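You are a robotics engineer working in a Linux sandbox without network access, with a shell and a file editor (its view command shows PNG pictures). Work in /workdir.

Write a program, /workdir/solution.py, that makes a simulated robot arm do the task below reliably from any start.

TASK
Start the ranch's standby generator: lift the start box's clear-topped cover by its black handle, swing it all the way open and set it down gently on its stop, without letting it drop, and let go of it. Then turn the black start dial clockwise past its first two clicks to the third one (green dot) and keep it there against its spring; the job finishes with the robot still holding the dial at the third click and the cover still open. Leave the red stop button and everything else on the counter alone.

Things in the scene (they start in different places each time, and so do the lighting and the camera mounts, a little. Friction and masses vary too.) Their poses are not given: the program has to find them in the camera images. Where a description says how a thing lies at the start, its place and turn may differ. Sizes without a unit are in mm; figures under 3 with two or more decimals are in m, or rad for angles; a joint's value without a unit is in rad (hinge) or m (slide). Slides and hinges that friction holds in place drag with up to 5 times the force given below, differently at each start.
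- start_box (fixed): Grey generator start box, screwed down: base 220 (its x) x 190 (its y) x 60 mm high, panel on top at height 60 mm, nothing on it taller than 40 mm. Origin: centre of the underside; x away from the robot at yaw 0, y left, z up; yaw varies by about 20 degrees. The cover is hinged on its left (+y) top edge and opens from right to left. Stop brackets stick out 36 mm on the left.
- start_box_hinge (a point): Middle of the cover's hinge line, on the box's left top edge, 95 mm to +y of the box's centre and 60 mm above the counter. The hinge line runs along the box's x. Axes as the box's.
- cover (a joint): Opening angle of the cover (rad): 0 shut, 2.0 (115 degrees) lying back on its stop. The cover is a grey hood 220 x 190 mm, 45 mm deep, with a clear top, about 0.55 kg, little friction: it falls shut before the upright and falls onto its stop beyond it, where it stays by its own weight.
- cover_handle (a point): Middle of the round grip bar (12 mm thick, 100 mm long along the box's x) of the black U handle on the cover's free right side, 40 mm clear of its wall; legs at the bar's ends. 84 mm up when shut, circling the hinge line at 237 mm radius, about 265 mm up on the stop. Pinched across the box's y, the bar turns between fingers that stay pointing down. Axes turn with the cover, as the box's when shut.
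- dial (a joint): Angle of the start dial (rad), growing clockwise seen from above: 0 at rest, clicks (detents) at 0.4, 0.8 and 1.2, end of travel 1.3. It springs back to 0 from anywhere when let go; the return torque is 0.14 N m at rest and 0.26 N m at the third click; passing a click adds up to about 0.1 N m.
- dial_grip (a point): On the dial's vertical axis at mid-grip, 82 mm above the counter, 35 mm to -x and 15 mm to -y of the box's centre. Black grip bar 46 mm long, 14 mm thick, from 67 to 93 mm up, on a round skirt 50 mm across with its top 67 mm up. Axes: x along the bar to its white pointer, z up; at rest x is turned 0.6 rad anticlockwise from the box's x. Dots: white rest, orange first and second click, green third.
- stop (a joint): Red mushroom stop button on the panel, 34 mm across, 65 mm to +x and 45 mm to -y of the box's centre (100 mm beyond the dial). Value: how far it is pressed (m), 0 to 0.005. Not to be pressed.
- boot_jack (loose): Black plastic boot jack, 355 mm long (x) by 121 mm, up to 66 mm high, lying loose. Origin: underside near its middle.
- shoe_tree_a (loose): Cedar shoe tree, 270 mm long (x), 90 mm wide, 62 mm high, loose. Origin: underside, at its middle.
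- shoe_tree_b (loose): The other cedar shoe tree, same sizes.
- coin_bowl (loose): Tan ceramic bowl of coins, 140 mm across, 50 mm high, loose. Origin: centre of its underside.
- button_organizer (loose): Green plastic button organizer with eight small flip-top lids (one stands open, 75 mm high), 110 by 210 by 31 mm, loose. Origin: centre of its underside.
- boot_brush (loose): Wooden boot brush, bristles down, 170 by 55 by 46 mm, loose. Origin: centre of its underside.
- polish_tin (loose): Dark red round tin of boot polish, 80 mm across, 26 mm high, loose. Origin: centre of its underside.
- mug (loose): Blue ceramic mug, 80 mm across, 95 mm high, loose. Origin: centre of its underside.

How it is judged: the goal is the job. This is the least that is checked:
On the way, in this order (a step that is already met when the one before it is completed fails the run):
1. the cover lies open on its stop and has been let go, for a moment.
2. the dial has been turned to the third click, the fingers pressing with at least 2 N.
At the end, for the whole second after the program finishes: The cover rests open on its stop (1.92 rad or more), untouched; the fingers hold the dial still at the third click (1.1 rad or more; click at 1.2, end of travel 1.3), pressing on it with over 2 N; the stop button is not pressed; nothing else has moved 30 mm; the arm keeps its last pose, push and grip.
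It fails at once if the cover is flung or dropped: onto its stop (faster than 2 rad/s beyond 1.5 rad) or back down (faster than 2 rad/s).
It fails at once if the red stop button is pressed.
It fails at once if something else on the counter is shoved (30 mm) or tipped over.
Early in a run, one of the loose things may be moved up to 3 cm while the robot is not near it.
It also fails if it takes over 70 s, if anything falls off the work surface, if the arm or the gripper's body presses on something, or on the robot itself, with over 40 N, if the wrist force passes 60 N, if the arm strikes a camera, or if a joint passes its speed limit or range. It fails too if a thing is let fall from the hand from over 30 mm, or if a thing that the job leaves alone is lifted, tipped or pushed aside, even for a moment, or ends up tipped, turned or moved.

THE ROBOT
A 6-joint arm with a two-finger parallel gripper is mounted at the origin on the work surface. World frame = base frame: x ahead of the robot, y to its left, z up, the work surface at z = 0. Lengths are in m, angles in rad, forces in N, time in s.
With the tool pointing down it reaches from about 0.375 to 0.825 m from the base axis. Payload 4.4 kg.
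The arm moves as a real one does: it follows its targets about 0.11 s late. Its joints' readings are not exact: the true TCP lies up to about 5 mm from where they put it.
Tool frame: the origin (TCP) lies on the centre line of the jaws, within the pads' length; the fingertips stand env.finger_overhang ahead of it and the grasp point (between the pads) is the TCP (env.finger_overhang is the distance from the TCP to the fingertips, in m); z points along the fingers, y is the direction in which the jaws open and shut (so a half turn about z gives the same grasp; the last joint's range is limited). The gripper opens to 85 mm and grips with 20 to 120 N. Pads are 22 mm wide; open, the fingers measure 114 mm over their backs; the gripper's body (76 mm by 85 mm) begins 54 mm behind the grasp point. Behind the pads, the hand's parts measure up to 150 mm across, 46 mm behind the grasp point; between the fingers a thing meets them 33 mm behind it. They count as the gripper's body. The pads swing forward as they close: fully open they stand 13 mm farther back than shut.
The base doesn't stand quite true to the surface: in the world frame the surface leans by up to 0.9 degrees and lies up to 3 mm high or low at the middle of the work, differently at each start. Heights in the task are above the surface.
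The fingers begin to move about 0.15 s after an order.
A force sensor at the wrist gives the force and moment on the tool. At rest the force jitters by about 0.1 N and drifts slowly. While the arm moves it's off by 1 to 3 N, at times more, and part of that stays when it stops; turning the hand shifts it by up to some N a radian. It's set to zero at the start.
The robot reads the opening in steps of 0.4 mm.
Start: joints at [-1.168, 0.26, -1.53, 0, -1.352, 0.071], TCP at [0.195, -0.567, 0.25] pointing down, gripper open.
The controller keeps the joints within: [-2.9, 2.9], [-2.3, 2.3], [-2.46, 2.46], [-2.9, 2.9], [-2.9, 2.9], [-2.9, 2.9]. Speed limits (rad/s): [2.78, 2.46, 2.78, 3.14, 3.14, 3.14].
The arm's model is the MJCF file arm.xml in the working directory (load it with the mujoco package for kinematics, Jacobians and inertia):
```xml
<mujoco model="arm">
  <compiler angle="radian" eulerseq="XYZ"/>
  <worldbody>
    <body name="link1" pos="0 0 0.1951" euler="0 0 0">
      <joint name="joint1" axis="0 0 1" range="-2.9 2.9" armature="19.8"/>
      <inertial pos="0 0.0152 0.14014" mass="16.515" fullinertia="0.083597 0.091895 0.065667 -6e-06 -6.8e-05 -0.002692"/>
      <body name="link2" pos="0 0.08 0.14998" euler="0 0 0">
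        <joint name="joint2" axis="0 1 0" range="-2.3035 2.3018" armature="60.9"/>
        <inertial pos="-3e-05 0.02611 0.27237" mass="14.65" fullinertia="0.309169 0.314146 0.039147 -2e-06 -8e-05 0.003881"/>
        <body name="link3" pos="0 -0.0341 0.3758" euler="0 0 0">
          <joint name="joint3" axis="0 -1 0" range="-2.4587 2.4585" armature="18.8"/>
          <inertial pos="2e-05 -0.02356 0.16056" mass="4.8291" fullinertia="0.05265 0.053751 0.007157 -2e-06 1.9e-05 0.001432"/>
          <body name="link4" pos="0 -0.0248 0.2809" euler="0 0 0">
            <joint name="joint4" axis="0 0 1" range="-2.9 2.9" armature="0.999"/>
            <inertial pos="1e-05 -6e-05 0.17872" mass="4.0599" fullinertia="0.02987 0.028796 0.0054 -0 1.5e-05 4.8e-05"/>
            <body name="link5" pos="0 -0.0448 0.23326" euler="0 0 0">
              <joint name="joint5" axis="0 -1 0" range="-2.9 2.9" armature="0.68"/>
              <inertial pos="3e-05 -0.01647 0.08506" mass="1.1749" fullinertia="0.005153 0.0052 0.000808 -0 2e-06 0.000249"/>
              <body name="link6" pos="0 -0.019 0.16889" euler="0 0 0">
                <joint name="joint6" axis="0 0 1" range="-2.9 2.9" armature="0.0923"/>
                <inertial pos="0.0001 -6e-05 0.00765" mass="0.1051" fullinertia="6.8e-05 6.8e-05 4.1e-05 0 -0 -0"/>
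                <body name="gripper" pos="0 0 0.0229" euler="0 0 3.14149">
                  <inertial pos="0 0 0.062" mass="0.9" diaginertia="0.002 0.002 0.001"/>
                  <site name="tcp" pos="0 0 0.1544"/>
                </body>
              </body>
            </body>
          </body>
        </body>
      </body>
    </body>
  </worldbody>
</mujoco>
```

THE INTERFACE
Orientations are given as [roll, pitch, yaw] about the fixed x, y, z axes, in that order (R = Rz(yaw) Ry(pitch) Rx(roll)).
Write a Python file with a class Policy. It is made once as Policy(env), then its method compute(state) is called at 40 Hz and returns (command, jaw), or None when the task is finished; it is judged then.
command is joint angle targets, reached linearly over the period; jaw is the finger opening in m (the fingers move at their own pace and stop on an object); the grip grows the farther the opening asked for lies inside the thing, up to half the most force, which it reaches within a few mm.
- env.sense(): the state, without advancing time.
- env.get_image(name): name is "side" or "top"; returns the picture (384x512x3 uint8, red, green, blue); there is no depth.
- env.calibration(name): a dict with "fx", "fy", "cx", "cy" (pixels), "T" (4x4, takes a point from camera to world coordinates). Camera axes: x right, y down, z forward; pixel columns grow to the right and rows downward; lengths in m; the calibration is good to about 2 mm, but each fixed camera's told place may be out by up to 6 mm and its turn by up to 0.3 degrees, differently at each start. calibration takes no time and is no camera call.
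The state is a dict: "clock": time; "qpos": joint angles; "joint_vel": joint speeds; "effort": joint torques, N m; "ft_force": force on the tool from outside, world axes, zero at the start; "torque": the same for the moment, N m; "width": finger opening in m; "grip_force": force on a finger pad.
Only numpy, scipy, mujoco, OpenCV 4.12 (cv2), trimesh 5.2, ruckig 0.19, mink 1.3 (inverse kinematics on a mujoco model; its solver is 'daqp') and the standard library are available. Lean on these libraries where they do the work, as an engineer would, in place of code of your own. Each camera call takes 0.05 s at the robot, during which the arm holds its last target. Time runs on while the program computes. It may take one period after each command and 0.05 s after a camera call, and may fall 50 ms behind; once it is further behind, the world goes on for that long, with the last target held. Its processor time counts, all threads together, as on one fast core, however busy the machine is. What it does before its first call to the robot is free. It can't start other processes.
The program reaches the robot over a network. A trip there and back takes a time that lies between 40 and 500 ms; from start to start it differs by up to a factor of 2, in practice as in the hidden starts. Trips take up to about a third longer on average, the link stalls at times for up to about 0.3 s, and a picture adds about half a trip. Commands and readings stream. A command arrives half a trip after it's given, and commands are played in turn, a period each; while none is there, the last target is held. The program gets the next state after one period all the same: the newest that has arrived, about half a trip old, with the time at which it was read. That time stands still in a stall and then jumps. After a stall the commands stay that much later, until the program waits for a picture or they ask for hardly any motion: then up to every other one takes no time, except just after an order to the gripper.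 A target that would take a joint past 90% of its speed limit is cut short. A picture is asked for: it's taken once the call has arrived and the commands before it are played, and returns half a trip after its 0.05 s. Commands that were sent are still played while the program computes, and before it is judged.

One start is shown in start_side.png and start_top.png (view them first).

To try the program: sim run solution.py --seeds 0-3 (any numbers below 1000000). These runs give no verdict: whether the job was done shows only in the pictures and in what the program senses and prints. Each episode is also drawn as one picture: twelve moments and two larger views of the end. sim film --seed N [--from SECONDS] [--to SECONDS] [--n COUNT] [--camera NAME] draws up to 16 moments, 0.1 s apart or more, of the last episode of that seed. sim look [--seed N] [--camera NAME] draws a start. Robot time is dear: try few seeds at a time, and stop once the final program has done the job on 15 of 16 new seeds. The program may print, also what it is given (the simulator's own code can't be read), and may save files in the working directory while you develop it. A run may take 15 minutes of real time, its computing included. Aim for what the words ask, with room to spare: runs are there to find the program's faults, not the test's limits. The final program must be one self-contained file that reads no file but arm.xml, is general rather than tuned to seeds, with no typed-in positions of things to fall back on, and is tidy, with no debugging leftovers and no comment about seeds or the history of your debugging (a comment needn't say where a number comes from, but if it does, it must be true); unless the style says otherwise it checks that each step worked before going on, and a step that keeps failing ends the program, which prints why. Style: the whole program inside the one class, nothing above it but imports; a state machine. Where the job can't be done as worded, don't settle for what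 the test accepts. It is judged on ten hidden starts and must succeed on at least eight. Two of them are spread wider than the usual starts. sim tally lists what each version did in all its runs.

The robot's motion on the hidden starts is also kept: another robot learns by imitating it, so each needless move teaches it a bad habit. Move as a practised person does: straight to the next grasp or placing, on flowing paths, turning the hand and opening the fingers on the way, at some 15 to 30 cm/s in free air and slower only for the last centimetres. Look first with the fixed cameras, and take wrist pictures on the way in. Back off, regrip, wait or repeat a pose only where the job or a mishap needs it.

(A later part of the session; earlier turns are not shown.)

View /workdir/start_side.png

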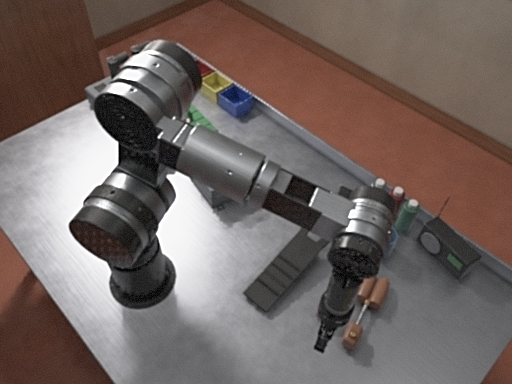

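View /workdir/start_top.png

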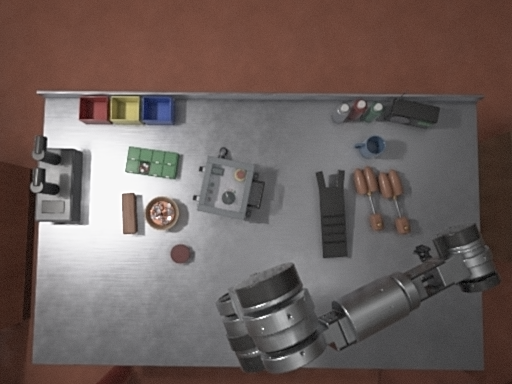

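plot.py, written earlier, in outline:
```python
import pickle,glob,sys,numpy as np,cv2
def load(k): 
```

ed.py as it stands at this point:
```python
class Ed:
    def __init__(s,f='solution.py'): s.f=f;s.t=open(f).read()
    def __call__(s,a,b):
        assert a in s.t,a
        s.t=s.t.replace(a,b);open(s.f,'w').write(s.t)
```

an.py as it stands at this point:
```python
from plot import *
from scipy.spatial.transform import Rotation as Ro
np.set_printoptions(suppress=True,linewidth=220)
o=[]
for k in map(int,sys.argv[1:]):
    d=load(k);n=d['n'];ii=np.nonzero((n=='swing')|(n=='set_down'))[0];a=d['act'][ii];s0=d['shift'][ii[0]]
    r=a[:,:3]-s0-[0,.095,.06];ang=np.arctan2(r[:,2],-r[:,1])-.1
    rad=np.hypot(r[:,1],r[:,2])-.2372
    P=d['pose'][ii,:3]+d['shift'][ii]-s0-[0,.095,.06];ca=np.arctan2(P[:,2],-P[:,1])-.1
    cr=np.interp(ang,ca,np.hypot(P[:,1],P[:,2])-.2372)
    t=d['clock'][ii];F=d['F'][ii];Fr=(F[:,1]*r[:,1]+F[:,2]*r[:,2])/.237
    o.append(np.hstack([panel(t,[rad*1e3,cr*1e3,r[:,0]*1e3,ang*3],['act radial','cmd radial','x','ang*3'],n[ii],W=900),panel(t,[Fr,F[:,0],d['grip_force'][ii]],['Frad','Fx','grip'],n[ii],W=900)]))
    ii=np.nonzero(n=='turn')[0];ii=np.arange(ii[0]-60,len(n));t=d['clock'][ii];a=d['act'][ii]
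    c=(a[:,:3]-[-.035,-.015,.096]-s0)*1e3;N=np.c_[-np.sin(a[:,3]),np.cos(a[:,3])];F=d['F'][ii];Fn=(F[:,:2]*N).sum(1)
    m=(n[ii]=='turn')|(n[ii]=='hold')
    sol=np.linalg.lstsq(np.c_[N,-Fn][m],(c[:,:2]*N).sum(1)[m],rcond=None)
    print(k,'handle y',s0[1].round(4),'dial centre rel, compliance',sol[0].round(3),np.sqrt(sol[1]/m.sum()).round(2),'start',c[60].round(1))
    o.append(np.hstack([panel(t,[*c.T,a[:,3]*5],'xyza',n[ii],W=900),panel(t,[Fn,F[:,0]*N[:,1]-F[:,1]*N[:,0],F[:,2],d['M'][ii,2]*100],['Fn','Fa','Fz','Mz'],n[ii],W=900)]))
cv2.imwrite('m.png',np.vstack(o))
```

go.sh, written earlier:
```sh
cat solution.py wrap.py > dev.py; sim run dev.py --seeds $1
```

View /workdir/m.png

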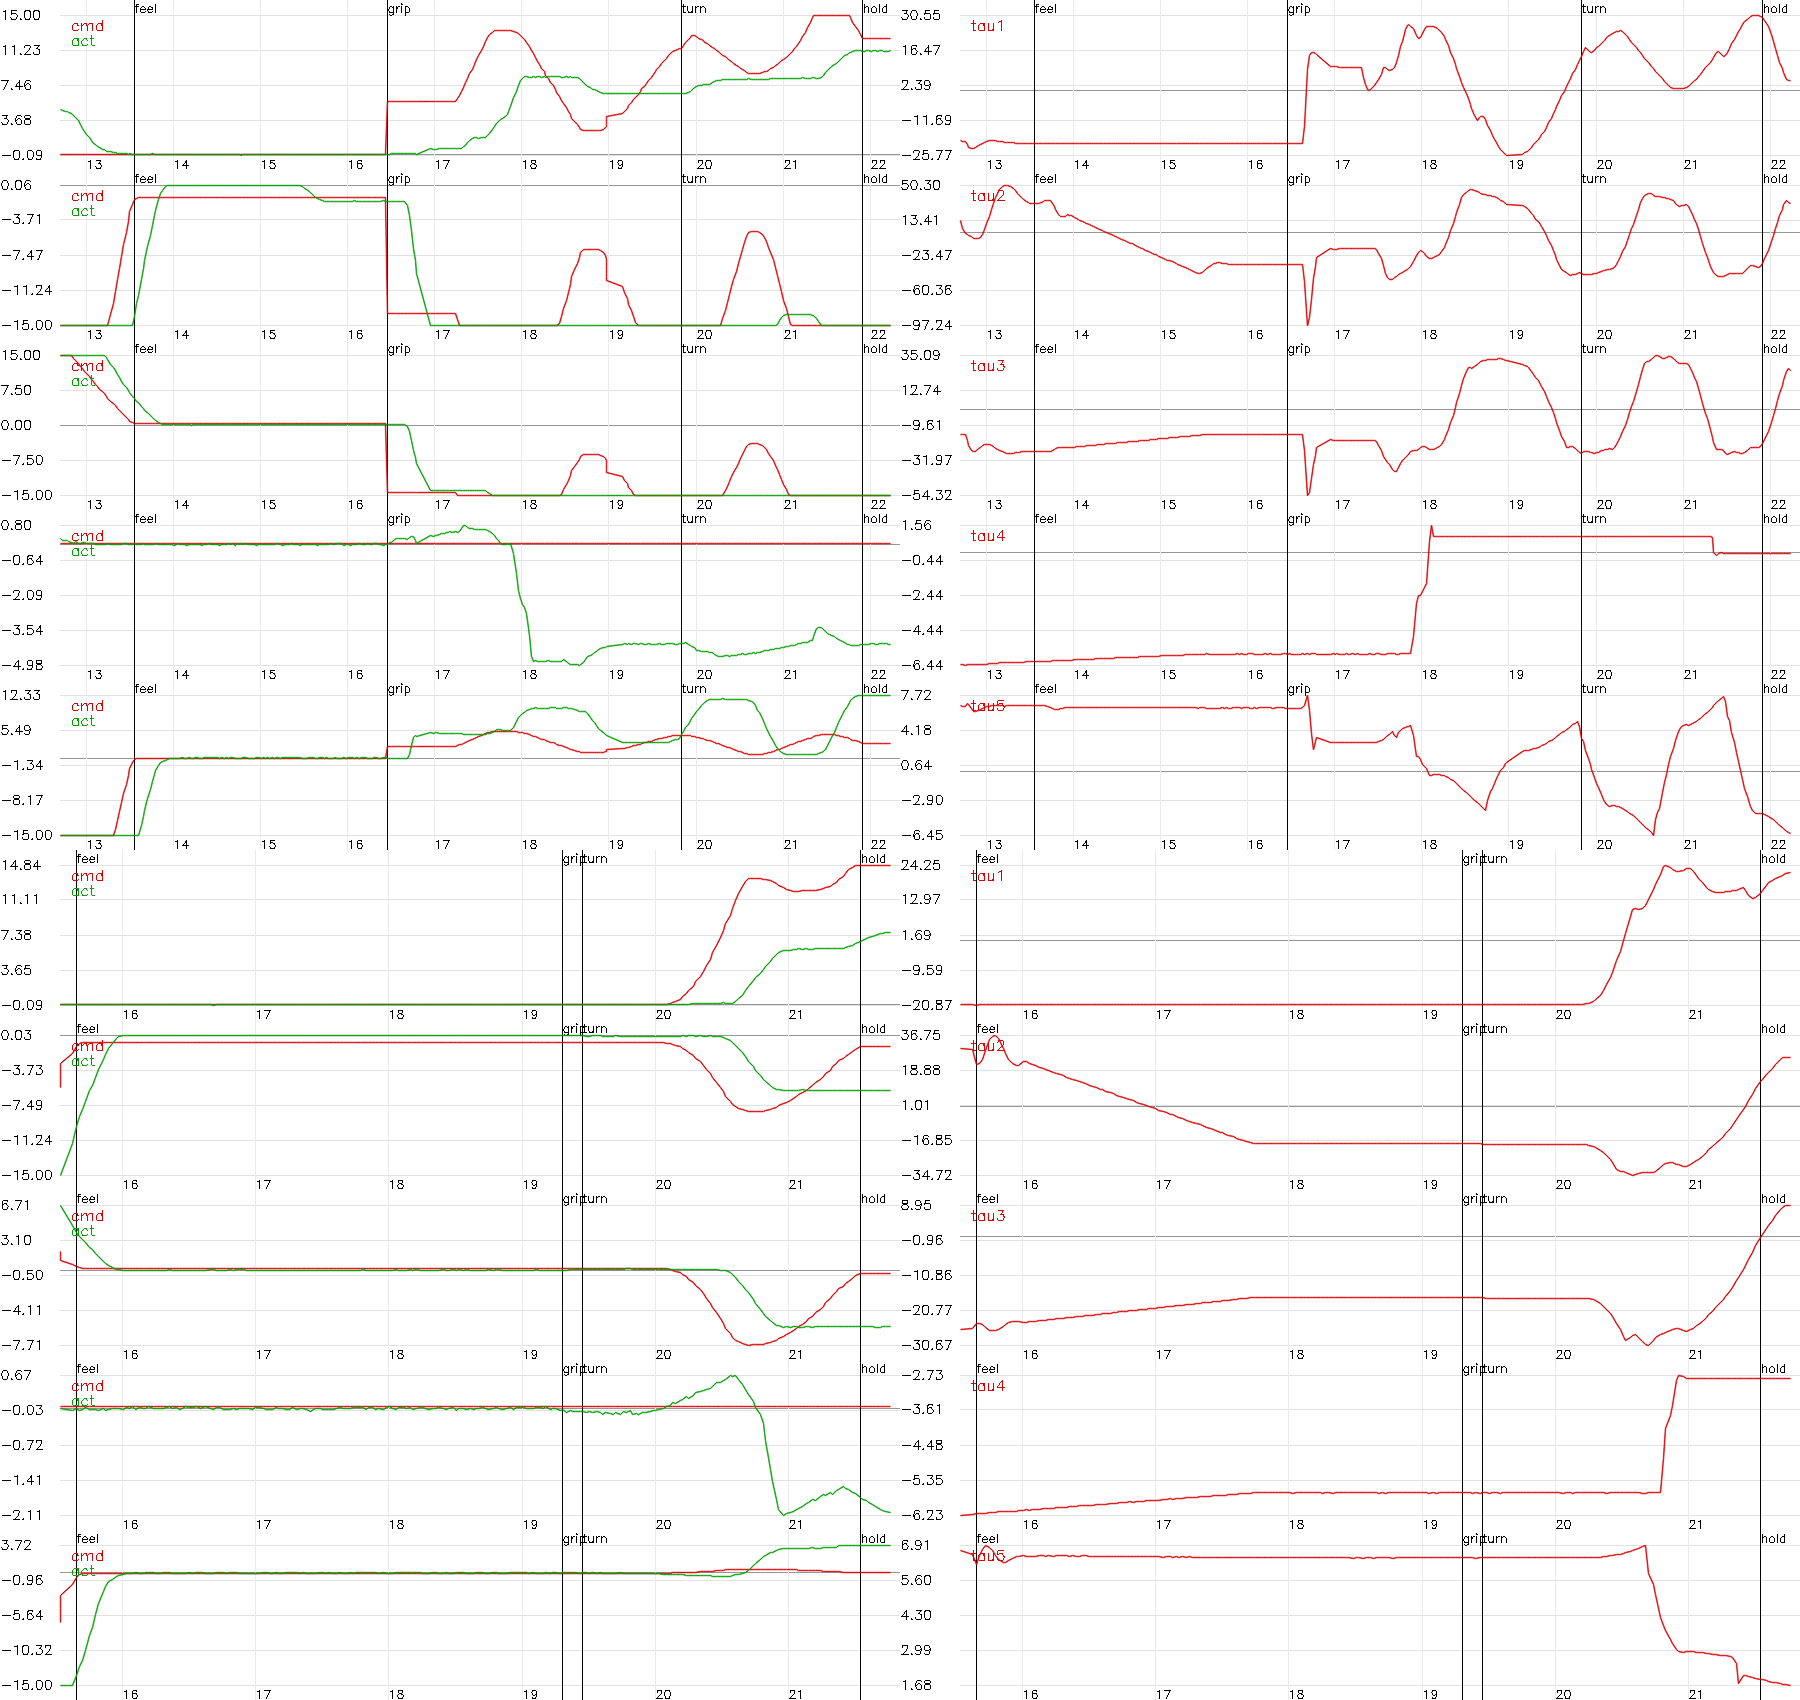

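```bash
cd /workdir; cat > id.py <<'E'
from plot import *
import mujoco
np.set_printoptions(suppress=True,linewidth=220)
m=mujoco.MjModel.from_xml_path('arm.xml');D=mujoco.MjData(m);o=[]
for k in map(int,sys.argv[1:]):
    d=load(k);t=d['clock'];G=[];X=[]
    for q,F,M in zip(d['qpos'],d['ft_force'],d['torque']):
        D.qpos[:]=q;mujoco.mj_forward(m,D);G.append(D.qfrc_bias.copy())
        jp,jr=np.zeros((2,3,6));mujoco.mj_jacBody(m,D,jp,jr,m.body('link6').id);X.append(jp.T@F+jr.T@M)
    tau=d['effort']-G;X=np.array(X);v=d['joint_vel']
    mm=(d['n']=='swing');tt=np.arange(len(t))*.025+np.median((t-np.arange(len(t))*.025)[mm])
    acc=np.gradient(v,axis=0)/.025
    print(k)
    for j in range(6):
        a=mm&(abs(v[:,j])>.01)
        A=np.c_[np.sign(v[:,j]),v[:,j],acc[:,j]];c=np.linalg.lstsq(A[a],(tau+X)[a,j],rcond=None)[0];r=np.std((tau+X)[a,j]-A[a]@c)
        best=[]
        for dl in np.arange(.08,.35,.004):
            e=np.interp(t-dl,tt,d['q'][:,j])-d['qpos'][:,j];de=np.gradient(e)/.025
            B=np.c_[e,de,np.ones(len(t))];c2=np.linalg.lstsq(B[mm],tau[mm,j],rcond=None)[0];best.append((np.std(tau[mm,j]-B[mm]@c2),dl,*c2))
        print(j+1,'fric',c.round(1),round(r,2),'| res,delay,kp,kd,I',np.round(min(best),2),'tau0',tau[np.nonzero(mm)[0][0],j].round(1),'signs',np.sign(v[mm,j][::12]).astype(int))
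E
python id.py -4 -3 -2 -1
```

```text
-4
1 fric [21.4 17.7 19.4] 0.77 | res,delay,kp,kd,I [   1.86    0.27 5332.65  615.99   17.5 ] tau0 25.2 signs [-1  1  1  1  1  1  1  1  1  1  1]
2 fric [36.3 46.2 62.9] 3.6 | res,delay,kp,kd,I [   3.06    0.27 7555.66  772.93  -26.06] tau0 -32.3 signs [-1 -1 -1 -1 -1 -1 -1 -1 -1 -1 -1]
3 fric [26.4 37.9 18.5] 0.8 | res,delay,kp,kd,I [   1.71    0.25 2878.46  -22.94  -18.61] tau0 -25.6 signs [-1  1 -1 -1 -1 -1 -1 -1 -1 -1 -1]
4 fric [  7.4 -11.4   0.9] 0.22 | res,delay,kp,kd,I [   1.32    0.24 1502.94  -47.      5.89] tau0 4.7 signs [ 1  1 -1 -1 -1 -1 -1 -1 -1 -1 -1]
5 fric [6.6 1.5 0.4] 0.12 | res,delay,kp,kd,I [   1.05    0.29 1527.93   -7.5     5.04] tau0 4.4 signs [ 1  1 -1 -1 -1 -1 -1 -1  1  1  1]
6 fric [0.7 0.3 0.1] 0.01 | res,delay,kp,kd,I [0.03 0.08 1.2  0.41 0.64] tau0 0.6 signs [1 1 1 1 1 1 1 1 1 1 1]
-3
1 fric [19.7 22.1 21.5] 1.39 | res,delay,kp,kd,I [   2.4     0.2  5876.11  689.34  -20.97] tau0 -15.5 signs [-1  1  1  1  1  1  1  1  1  1  1]
2 fric [34.3 47.9 63.9] 3.22 | res,delay,kp,kd,I [   3.36    0.2  7843.66  766.82   33.58] tau0 35.0 signs [ 1 -1 -1 -1 -1 -1 -1 -1  1  1  1]
3 fric [27.1 23.2 17.6] 0.83 | res,delay,kp,kd,I [   0.79    0.2  5169.62  223.08   26.88] tau0 22.5 signs [1 1 1 1 1 1 1 1 1 1 1]
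4 fric [6.4 6.7 1. ] 0.25 | res,delay,kp,kd,I [   0.26    0.2  1409.08   32.75   -0.98] tau0 -3.1 signs [-1  1 -1 -1 -1 -1 -1 -1 -1 -1 -1]
5 fric [6.7 1.4 0.8] 0.16 | res,delay,kp,kd,I [   0.41    0.2  1428.2    39.46   -6.08] tau0 -8.4 signs [ 1 -1 -1 -1 -1 -1 -1 -1 -1  1  1]
6 fric [0.7 0.2 0.1] 0.01 | res,delay,kp,kd,I [  0.18   0.2  320.68   8.17  -0.5 ] tau0 -0.7 signs [1 1 1 1 1 1 1 1 1 1 1]
-2
1 fric [21.3 17.8 20.3] 0.93 | res,delay,kp,kd,I [   4.23    0.18 5985.41  247.66  -15.96] tau0 -14.9 signs [-1 -1  1  1  1  1  1  1  1  1  1]
2 fric [34.  46.5 64.5] 3.06 | res,delay,kp,kd,I [  12.95    0.18 4625.18  238.12    0.19] tau0 33.1 signs [ 1 -1 -1 -1 -1 -1 -1 -1 -1 -1  1]
3 fric [26.6 26.3 19.8] 0.71 | res,delay,kp,kd,I [   5.22    0.08 5059.36 -282.89   22.11] tau0 22.0 signs [ 1 -1 -1 -1 -1 -1 -1 -1 -1 -1 -1]
4 fric [6.4 2.6 0.9] 0.13 | res,delay,kp,kd,I [  0.47   0.13 862.63  31.52  -1.17] tau0 -1.1 signs [ 1 -1 -1 -1 -1 -1 -1 -1 -1 -1 -1]
5 fric [6.7 0.5 0.8] 0.14 | res,delay,kp,kd,I [   0.57    0.19 1295.31   25.16   -6.07] tau0 -7.1 signs [-1 -1 -1 -1 -1 -1 -1 -1  1  1  1]
6 fric [0.7 0.2 0.1] 0.02 | res,delay,kp,kd,I [  0.16   0.19 280.77   5.05  -0.51] tau0 -0.7 signs [-1  1  1  1  1  1  1  1  1  1  1]
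-1
1 fric [20.2 21.6 20.3] 0.82 | res,delay,kp,kd,I [   2.35    0.26 6146.24  590.57  -21.1 ] tau0 -18.1 signs [-1  1  1  1  1  1  1  1  1  1  1]
2 fric [33.4 48.8 62.7] 1.81 | res,delay,kp,kd,I [   5.6     0.26 9474.4   562.1   -27.65] tau0 -21.4 signs [-1 -1 -1 -1 -1 -1 -1  1  1  1  1]
3 fric [26.5 30.4 18.5] 0.57 | res,delay,kp,kd,I [   1.38    0.26 5512.7   282.39  -14.69] tau0 -14.5 signs [-1  1 -1  1  1  1  1  1  1  1  1]
4 fric [6.2 9.  0.8] 0.29 | res,delay,kp,kd,I [   0.35    0.25 1403.75   34.78    4.02] tau0 3.9 signs [-1 -1 -1 -1 -1 -1 -1 -1 -1 -1 -1]
5 fric [6.8 1.6 0.8] 0.13 | res,delay,kp,kd,I [   0.52    0.26 1530.28   22.14   -5.96] tau0 -8.5 signs [-1  1 -1 -1 -1 -1 -1 -1 -1 -1  1]
6 fric [0.7 0.2 0.1] 0.01 | res,delay,kp,kd,I [  0.19   0.25 273.65  16.37  -0.5 ] tau0 -0.7 signs [ 1 -1  1  1  1  1  1  1  1  1  1]
```

```bash
cd /workdir; python - <<'E'
from ed import Ed
R=Ed()
R('''    # The hand.
''','''    # The joint servos: in contact they act as springs (N m/rad) against dry friction (N m).
    SERVO_STIFFNESS = np.array([5900.0, 7800.0, 5300.0, 1420.0, 1450.0, 290.0])
    JOINT_FRICTION = np.array([20.5, 34.5, 26.5, 6.4, 6.7, 0.7])
    WRIST = slice(3, 5)

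    # The hand.
''')
R("    CLOSING_LEAD = 0.0022       # the jaw order's most lead on the fingers: bounds a one-sided push\n","""    CLOSING_SPEED = 0.02
    LEAD_STIFF = 0.002          # the jaw order's most lead on the fingers, which bounds a one-sided
    LEAD_SLACK = 0.004          # push: before and after the wrist has gone slack
""")
R('''    DEPTH_SHUT = 0.002          # how far the bar lies behind the TCP
    DEPTH_OPEN = 0.006
''','''    BAR_DEPTH = 0.003           # how far the bar lies behind the TCP
    BAR_ROLL = 0.002            # early in the swing the bar rolls on the pads, which widens the arc
''')
R('''        bar = self.HINGE + Rotation.from_euler("x", -angle).apply(self.HANDLE - self.HINGE)
''','''        spoke = Rotation.from_euler("x", -angle).apply(self.HANDLE - self.HINGE)
        bar = self.HINGE + spoke * (1 + self.BAR_ROLL * min(angle, 1.0) / np.linalg.norm(spoke))
''')
R('''        depth = np.interp(angle, [1.0, self.LAST_ANGLE], [self.DEPTH_SHUT, self.DEPTH_OPEN])
''','')
R('-depth)','-self.BAR_DEPTH)')
R('hold=0.0110, force=20.0','hold=0.0126, force=12.0')
R('''        self.mishaps = {}
''','''        self.trim, self.slack = np.zeros(6), False
        self.mishaps = {}
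''')
R('''        return (state["qpos"] if self.pose is None else self.joints_for(self.pose)), self.jaw
''','''        if self.pose is None:
            return state["qpos"], self.jaw
        before = self.arm.q
        joints = self.joints_for(self.pose)
        self.update_trim(joints, (joints - before) / self.DT)
        return joints + self.trim, self.jaw
''')
R('''        self.ticks += 1
''','''        self.arm_as_read.update(state["qpos"])
        self.ticks += 1
''')
R(', self.sensed["qpos"])',')')
R('''arm, joints=None):
        arm.update(joints)
''','''arm):
''')
R('''            self.jaw = min(self.jaw, max(self.jaw - 0.012 * self.DT, width - self.CLOSING_LEAD))
''','''            self.slack |= not self.path and np.abs(self.sensed["joint_vel"]).max() < 0.01
            self.jaw = min(self.jaw, max(self.jaw - self.CLOSING_SPEED * self.DT, width - self.lead()))
''')
R('''            self.jaw = max(self.jaw, width - 0.001)
''','''            self.slack = True
''')
a=R.t.index('        if self.ticks < 32:');b=R.t.index('        held = (')
R(R.t[a:b],'''        first_touch = min(width, grasp["thick"] + 2 * abs(self.off_pose()))
        if abs(push) < 22.0:
            self.jaw = min(self.jaw, max(first_touch - self.LEAD_STIFF, grasp["hold"]))
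''')
R('abs(push) < 20.0)','abs(push) < 25.0)')
R('''            self.shift_at_handle = self.shift.copy()
''','''            self.shift_at_handle = self.shift + self.way() * self.off_pose()
            self.resting_trim = self.trim - self.motor_torques() / self.SERVO_STIFFNESS
''')
R('''        """Turns the hand about the dial's axis, giving way sideways."""
        self.shift[:2] += self.yielding(self.force[:2], 6.0)
''','''        """Turns the hand about the dial's axis; the slack wrist takes up any miss."""
''')
R('self.profile(self.DIAL_TURN, 0.8, 2.0)','self.profile(self.DIAL_TURN, 0.7, 1.2)')
R('''    def across(self):''','''    def motor_torques(self):
        """What the motors give beyond holding the arm's weight."""
        weight = np.zeros(6)
        mujoco.mj_comVel(self.model, self.arm_as_read.data)
        mujoco.mj_rne(self.model, self.arm_as_read.data, 0, weight)
        return self.sensed["effort"] - weight

    def update_trim(self, joints, rates):
        """Offsets on the joint targets that keep the stiff, sticky arm from fighting the box."""
        if self.state in (self.swing, self.set_down):
            # Lead each joint by what its friction would make it lag.
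            drag = self.JOINT_FRICTION * np.tanh(rates / 0.008) / self.SERVO_STIFFNESS
            self.trim += 0.4 * (self.resting_trim + drag - self.trim)
        elif self.slack and self.state in (self.feel, self.grip, self.turn, self.hold):
            # Slack wrist: its targets follow its readings, and its motors are unloaded.
            unload = 0.6 * self.motor_torques() / self.SERVO_STIFFNESS
            self.trim[self.WRIST] = np.clip(self.sensed["qpos"] - unload - joints, -0.04, 0.04)[self.WRIST]
        else:
            self.trim, self.slack = 0.9 * self.trim, False

    def lead(self):
        load = np.abs(self.motor_torques() / self.JOINT_FRICTION)[self.WRIST].max()
        return self.LEAD_SLACK if self.slack and load < 0.5 else self.LEAD_STIFF

    def across(self):''')
R('''            self.thing = "dial"
''','''            self.thing, self.jaw = "dial", self.GRASPS["dial"]["gap"]
''')
R('RELEASE_GAP = 0.040','RELEASE_GAP = 0.038')
R('gap=0.036','gap=0.038')
W=Ed('wrap.py');W("s.pose_of(s.arm_as_read,st['qpos'])","s.pose_of(s.arm_as_read)");W("cpu=t0","cpu=t0,tau=s.motor_torques(),trim=s.trim.copy()")
E
sh go.sh 0-3; python an.py -4 -3 -2 -1
```

View /workdir/m.png

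```text
seed 0: ran (20.51 s, 0.18 s of it while the program computed)
  peaks (forces smoothed over 0.04 s; joint_speed as a share of its limit): {'wrist_N': 39.42, 'joint_speed': 0.32}
  printed:
    0.00 look->reach shift [0. 0. 0.] F [0. 0. 0.] Mz 0.00 w 85.6 g 0.0
    3.93 reach->feel shift [0. 0. 0.] F [-0.8 -0.1 -0.5] Mz 0.01 w 40.0 g 0.0
    5.56 feel->grip shift [ 0.  -5.3  0. ] F [-2.4 -8.7 -2.4] Mz 0.09 w 21.9 g 4.4
    6.38 grip->swing shift [ 0.  -5.3  0. ] F [-1.7  3.1 -1.1] Mz 0.05 w 11.7 g 8.2
    9.68 swing->set_down shift [ 0.  -6.   2.2] F [ 2.7  7.  15.7] Mz -0.11 w 11.7 g 9.7
    10.56 set_down->reach shift [ 0.  -5.5  0. ] F [-0.3 -0.1  0.3] Mz 0.00 w 31.3 g 0.0
    13.51 reach->feel shift [ 0.  -5.5  0. ] F [-0.8 -0.2 -0. ] Mz 0.00 w 38.1 g 0.0
    15.65 feel->grip shift [-2.1 -4.8  0. ] F [-3.8  3.8  2.9] Mz 0.01 w 17.3 g 2.8
    16.40 grip->turn shift [-2.1 -4.8  0. ] F [ -4.5  25.6 -13.6] Mz -0.05 w 13.2 g 31.3
    18.88 turn->hold shift [-2.1 -4.8  0. ] F [ -6.8 -29.9  19. ] Mz 0.35 w 13.2 g 36.0
    The cover is open and the dial is held at its third click.
    peaks {'look': 0, 'reach': 4, 'feel': 9, 'grip': 41, 'swing': 25, 'set_down': 10, 'turn': 36, 'hold': 37}
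    box [0.523 0.076 0.   ] -0.341
seed 1: ran (35.08 s, 0.31 s of it while the program computed)
  peaks (forces smoothed over 0.04 s; joint_speed as a share of its limit): {'wrist_N': 29.98, 'joint_speed': 0.18}
  printed:
    0.00 look->reach shift [0. 0. 0.] F [0. 0. 0.] Mz 0.00 w 85.6 g 0.0
    Trying again: a finger bumps on the way to the handle
    3.83 reach->dodge shift [  0.  -10.5   0. ] F [ 0.3 -4.9  3.7] Mz -0.00 w 40.0 g 2.5
    4.28 dodge->reach shift [  0.  -10.5   0. ] F [ 0.4  0.7 -0.4] Mz 0.02 w 40.0 g 0.0
    5.42 reach->feel shift [  0.  -10.5   0. ] F [ 0.2  0.1 -0.3] Mz 0.01 w 40.0 g 0.0
    6.98 feel->grip shift [  0.  -15.4   0. ] F [ 0.1 -2.6 -0.5] Mz -0.01 w 21.1 g 1.5
    Trying again: no good grip on the handle
    11.00 grip->let_go shift [  0.  -15.4   0. ] F [  5.1 -26.3  -0.3] Mz -0.30 w 13.9 g 12.7
    11.43 let_go->look shift [  0.  -15.4   0. ] F [ 0.4  0.5 -0.2] Mz 0.01 w 39.2 g 0.0
    14.73 look->reach shift [0. 0. 0.] F [-0.8  0.1 -0. ] Mz -0.00 w 40.0 g 0.0
    Trying again: a finger bumps on the way to the handle
    18.72 reach->dodge shift [  0.  -10.5   0. ] F [ 0.2 -4.3  2.7] Mz -0.01 w 40.0 g 1.8
    19.15 dodge->reach shift [  0.  -10.5   0. ] F [-0.1 -0.8 -2.4] Mz 0.01 w 40.0 g 0.7
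    20.24 reach->feel shift [  0.  -10.5   0. ] F [0.5 0.6 0.2] Mz 0.01 w 40.0 g 0.0
    21.79 feel->grip shift [  0.  -15.3   0. ] F [ 0.5 -3.8 -0.6] Mz -0.02 w 20.7 g 2.1
    Trying again: no good grip on the handle
    25.82 grip->let_go shift [  0.  -15.3   0. ] F [ -1.6 -23.3  -0.4] Mz 0.01 w 15.1 g 11.4
    26.25 let_go->look shift [  0.  -15.3   0. ] F [ 0.3  0.3 -0.2] Mz 0.02 w 39.6 g 0.0
    29.57 look->reach shift [0. 0. 0.] F [ 0.5 -0.9 -0.5] Mz 0.00 w 40.0 g 0.0
    Giving up: a finger bumps on the way to the handle
    peaks {'look': 3, 'reach': 6, 'dodge': 20, 'feel': 4, 'grip': 33, 'let_go': 27}
    box [0.467 0.171 0.   ] 0.462
seed 2: ran (20.0 s, 0.15 s of it while the program computed)
  peaks (forces smoothed over 0.04 s; joint_speed as a share of its limit): {'wrist_N': 28.19, 'joint_speed': 0.35}
  printed:
    0.00 look->reach shift [0. 0. 0.] F [0. 0. 0.] Mz 0.00 w 85.6 g 0.0
    3.58 reach->feel shift [0. 0. 0.] F [ 0.1 -0.   0.2] Mz 0.00 w 40.0 g 0.0
    4.88 feel->grip shift [ 0.  -7.5  0. ] F [-0.1 -6.6 -0.1] Mz -0.01 w 26.0 g 3.1
    5.76 grip->swing shift [ 0.  -7.5  0. ] F [-0.9  0.9  9.6] Mz 0.02 w 11.7 g 8.3
    9.06 swing->set_down shift [ 0.  -8.1  0.8] F [8.7 0.8 2.2] Mz -0.27 w 11.7 g 8.0
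    9.96 set_down->reach shift [ 0.  -7.7  0. ] F [ 0.1 -0.4  0.1] Mz 0.00 w 31.3 g 0.0
    12.91 reach->feel shift [ 0.  -7.7  0. ] F [-0.4  0.4 -0.1] Mz -0.01 w 38.1 g 0.0
    14.76 feel->grip shift [-5.6 -6.1  0. ] F [-3.2  4.2  3.7] Mz -0.03 w 22.6 g 2.6
    15.88 grip->turn shift [-5.6 -6.1  0. ] F [-0.2 -2.   7.9] Mz -0.08 w 13.2 g 25.1
    18.36 turn->hold shift [-5.6 -6.1  0. ] F [-1.3 -0.6 10.1] Mz 0.27 w 13.2 g 29.8
    The cover is open and the dial is held at its third click.
    peaks {'look': 0, 'reach': 3, 'feel': 7, 'grip': 32, 'swing': 18, 'set_down': 10, 'turn': 11, 'hold': 10}
    box [ 0.56  -0.052  0.   ] -0.288
seed 3: ran (19.74 s, 0.14 s of it while the program computed)
  peaks (forces smoothed over 0.04 s; joint_speed as a share of its limit): {'wrist_N': 37.87, 'joint_speed': 0.38}
  printed:
    0.00 look->reach shift [0. 0. 0.] F [0. 0. 0.] Mz 0.00 w 85.6 g 0.0
    3.81 reach->feel shift [0. 0. 0.] F [0.4 0.3 0.1] Mz -0.00 w 40.0 g 0.0
    5.83 feel->grip shift [0.  1.9 0. ] F [-0.4  5.5  3. ] Mz -0.00 w 15.1 g 2.9
    6.05 grip->swing shift [0.  1.9 0. ] F [-17.6  17.2  17.1] Mz 0.97 w 11.7 g 10.8
    9.35 swing->set_down shift [0.  1.6 1. ] F [8.8 1.  0.6] Mz -0.30 w 11.7 g 8.8
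    10.25 set_down->reach shift [0.  1.6 0. ] F [-0.2 -0.4 -0.5] Mz -0.00 w 32.0 g 0.0
    13.20 reach->feel shift [0.  1.6 0. ] F [-0.5  0.2 -0.1] Mz -0.00 w 38.1 g 0.0
    15.51 feel->grip shift [-0.8  1.9  0. ] F [-6.   7.8  6.5] Mz -0.06 w 15.1 g 4.9
    15.66 grip->turn shift [-0.8  1.9  0. ] F [-14.8  19.9  19.2] Mz -0.10 w 13.9 g 12.5
    18.13 turn->hold shift [-0.8  1.9  0. ] F [-11.3  29.   17.7] Mz 0.30 w 12.8 g 48.1
    The cover is open and the dial is held at its third click.
    peaks {'look': 0, 'reach': 3, 'feel': 12, 'grip': 36, 'swing': 25, 'set_down': 11, 'turn': 38, 'hold': 37}
    box [ 0.563 -0.054  0.   ] 0.242
seed 0 drawn, picture: /workdir/pics/film_42_0.png
seed 1 drawn, picture: /workdir/pics/film_42_1.png
seed 2 drawn, picture: /workdir/pics/film_42_2.png
seed 3 drawn, picture: /workdir/pics/film_42_3.png
4 run
-4 handle y 0.0019 dial centre rel, compliance [0.58  1.064 0.018] [0.02] start [-0.2 -0.1  0.2]
-3 handle y -0.0053 dial centre rel, compliance [-2.564 -0.016  0.02 ] [0.02] start [-1.   0.4  0.7]
-2 handle y -0.0075 dial centre rel, compliance [-5.631  1.527  0.004] [0.01] start [-5.6  1.5  1.3]
Traceback (most recent call last):
  File "/workdir/an.py", line 6, in <module>
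    d=load(k);n=d['n'];ii=np.nonzero((n=='swing')|(n=='set_down'))[0];a=d['act'][ii];s0=d['shift'][ii[0]]
                                                                                                   ~~^^^
IndexError: index 0 is out of bounds for axis 0 with size 0
```

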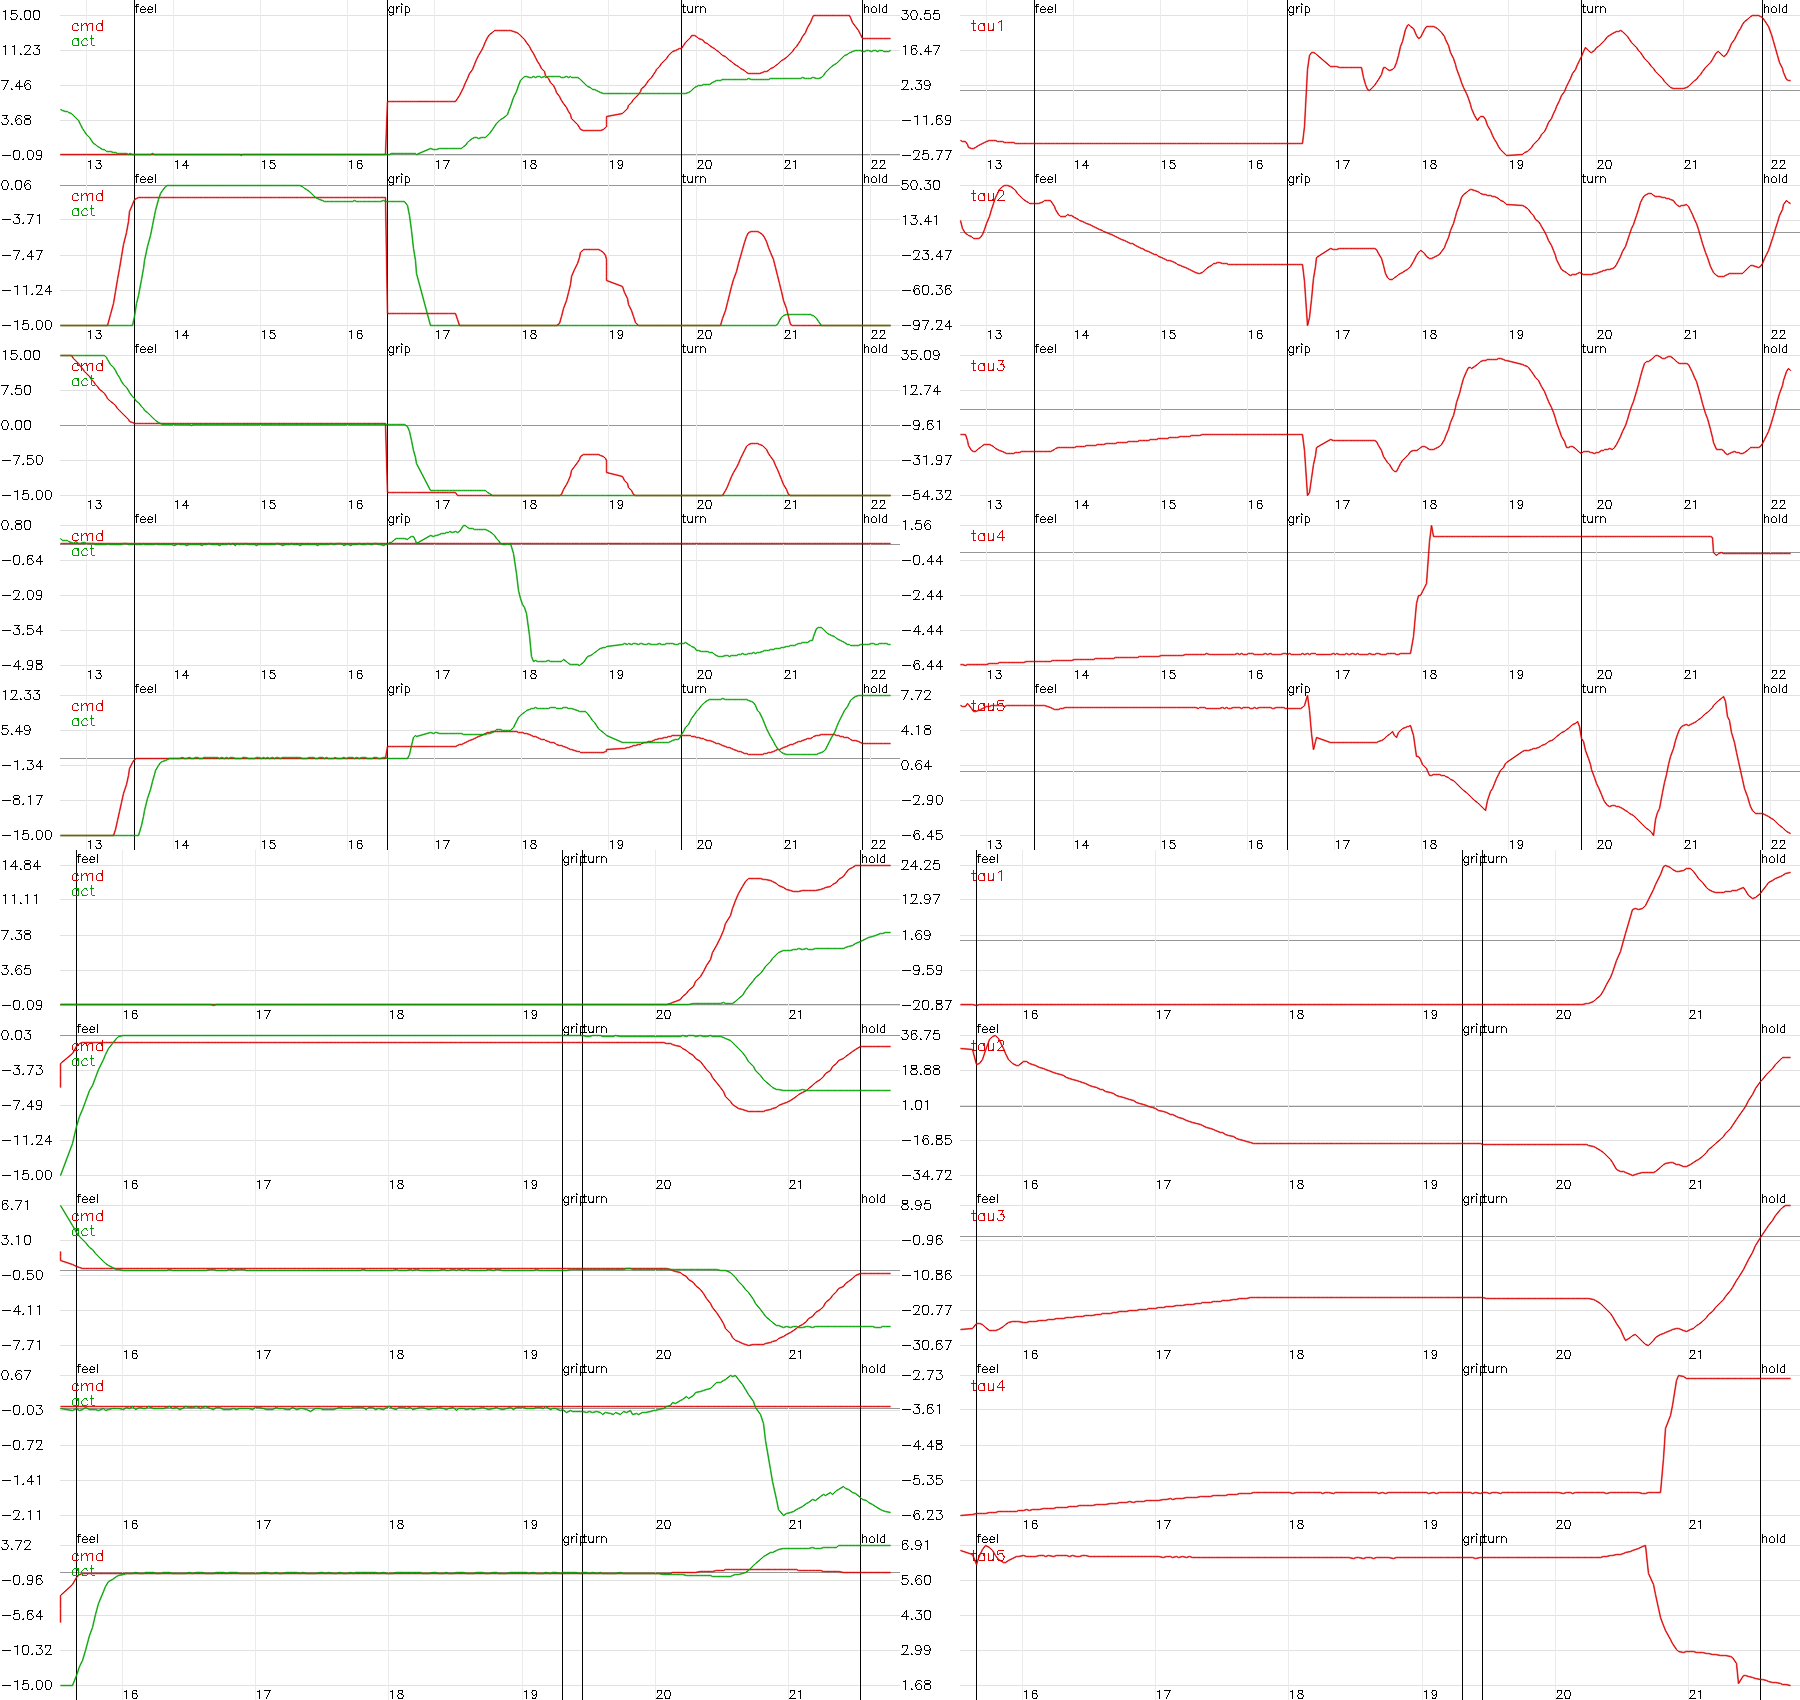

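```bash
cd /workdir; cat > an2.py <<'E'
from plot import *
import mujoco
m=mujoco.MjModel.from_xml_path('arm.xml');D=mujoco.MjData(m);o=[]
for arg in sys.argv[1:]:
    k,a,b=map(float,arg.split(':'));d=load(-int(k));s=(d['clock']>a)&(d['clock']<b);d={k:v[s] for k,v in d.items()};t=d['clock'];n=d['n'];X=[]
    for q,F,M in zip(d['qpos'],d['ft_force'],d['torque']):
        D.qpos[:]=q;mujoco.mj_forward(m,D)
        jp,jr=np.zeros((2,3,6));mujoco.mj_jacBody(m,D,jp,jr,m.body('link6').id);X.append(jp.T@F+jr.T@M)
    X=np.array(X);T=d['tau'];dq=(d['qpos']-d['qpos'][20])*1e3
    P=lambda y,l:panel(t,y,l,n,W=900,H=200)
    o.append(np.hstack([P(list(d['F'].T),'xyz'),P([T[:,3],T[:,4],X[:,3],X[:,4]],['t4','t5','x4','x5'])]))
    o.append(np.hstack([P([d['width']*1e3,d['jaw']*1e3,d['grip_force']],['w','jaw','grip']),P([dq[:,0],dq[:,1],dq[:,3],dq[:,4]],['q1','q2','q4','q5'])]))
    o.append(np.hstack([P([T[:,0],X[:,0],T[:,1],T[:,2]],['t1','x1','t2','t3']),P(list(((d['act']-d['pose'])[:,:3]-d['shift']).T*1e3),'xyz')]))
cv2.imwrite('m.png',np.vstack(o))
E
python an2.py 1:5.6:9 3:13.7:19.5 4:13.4:19
```

View /workdir/m.png

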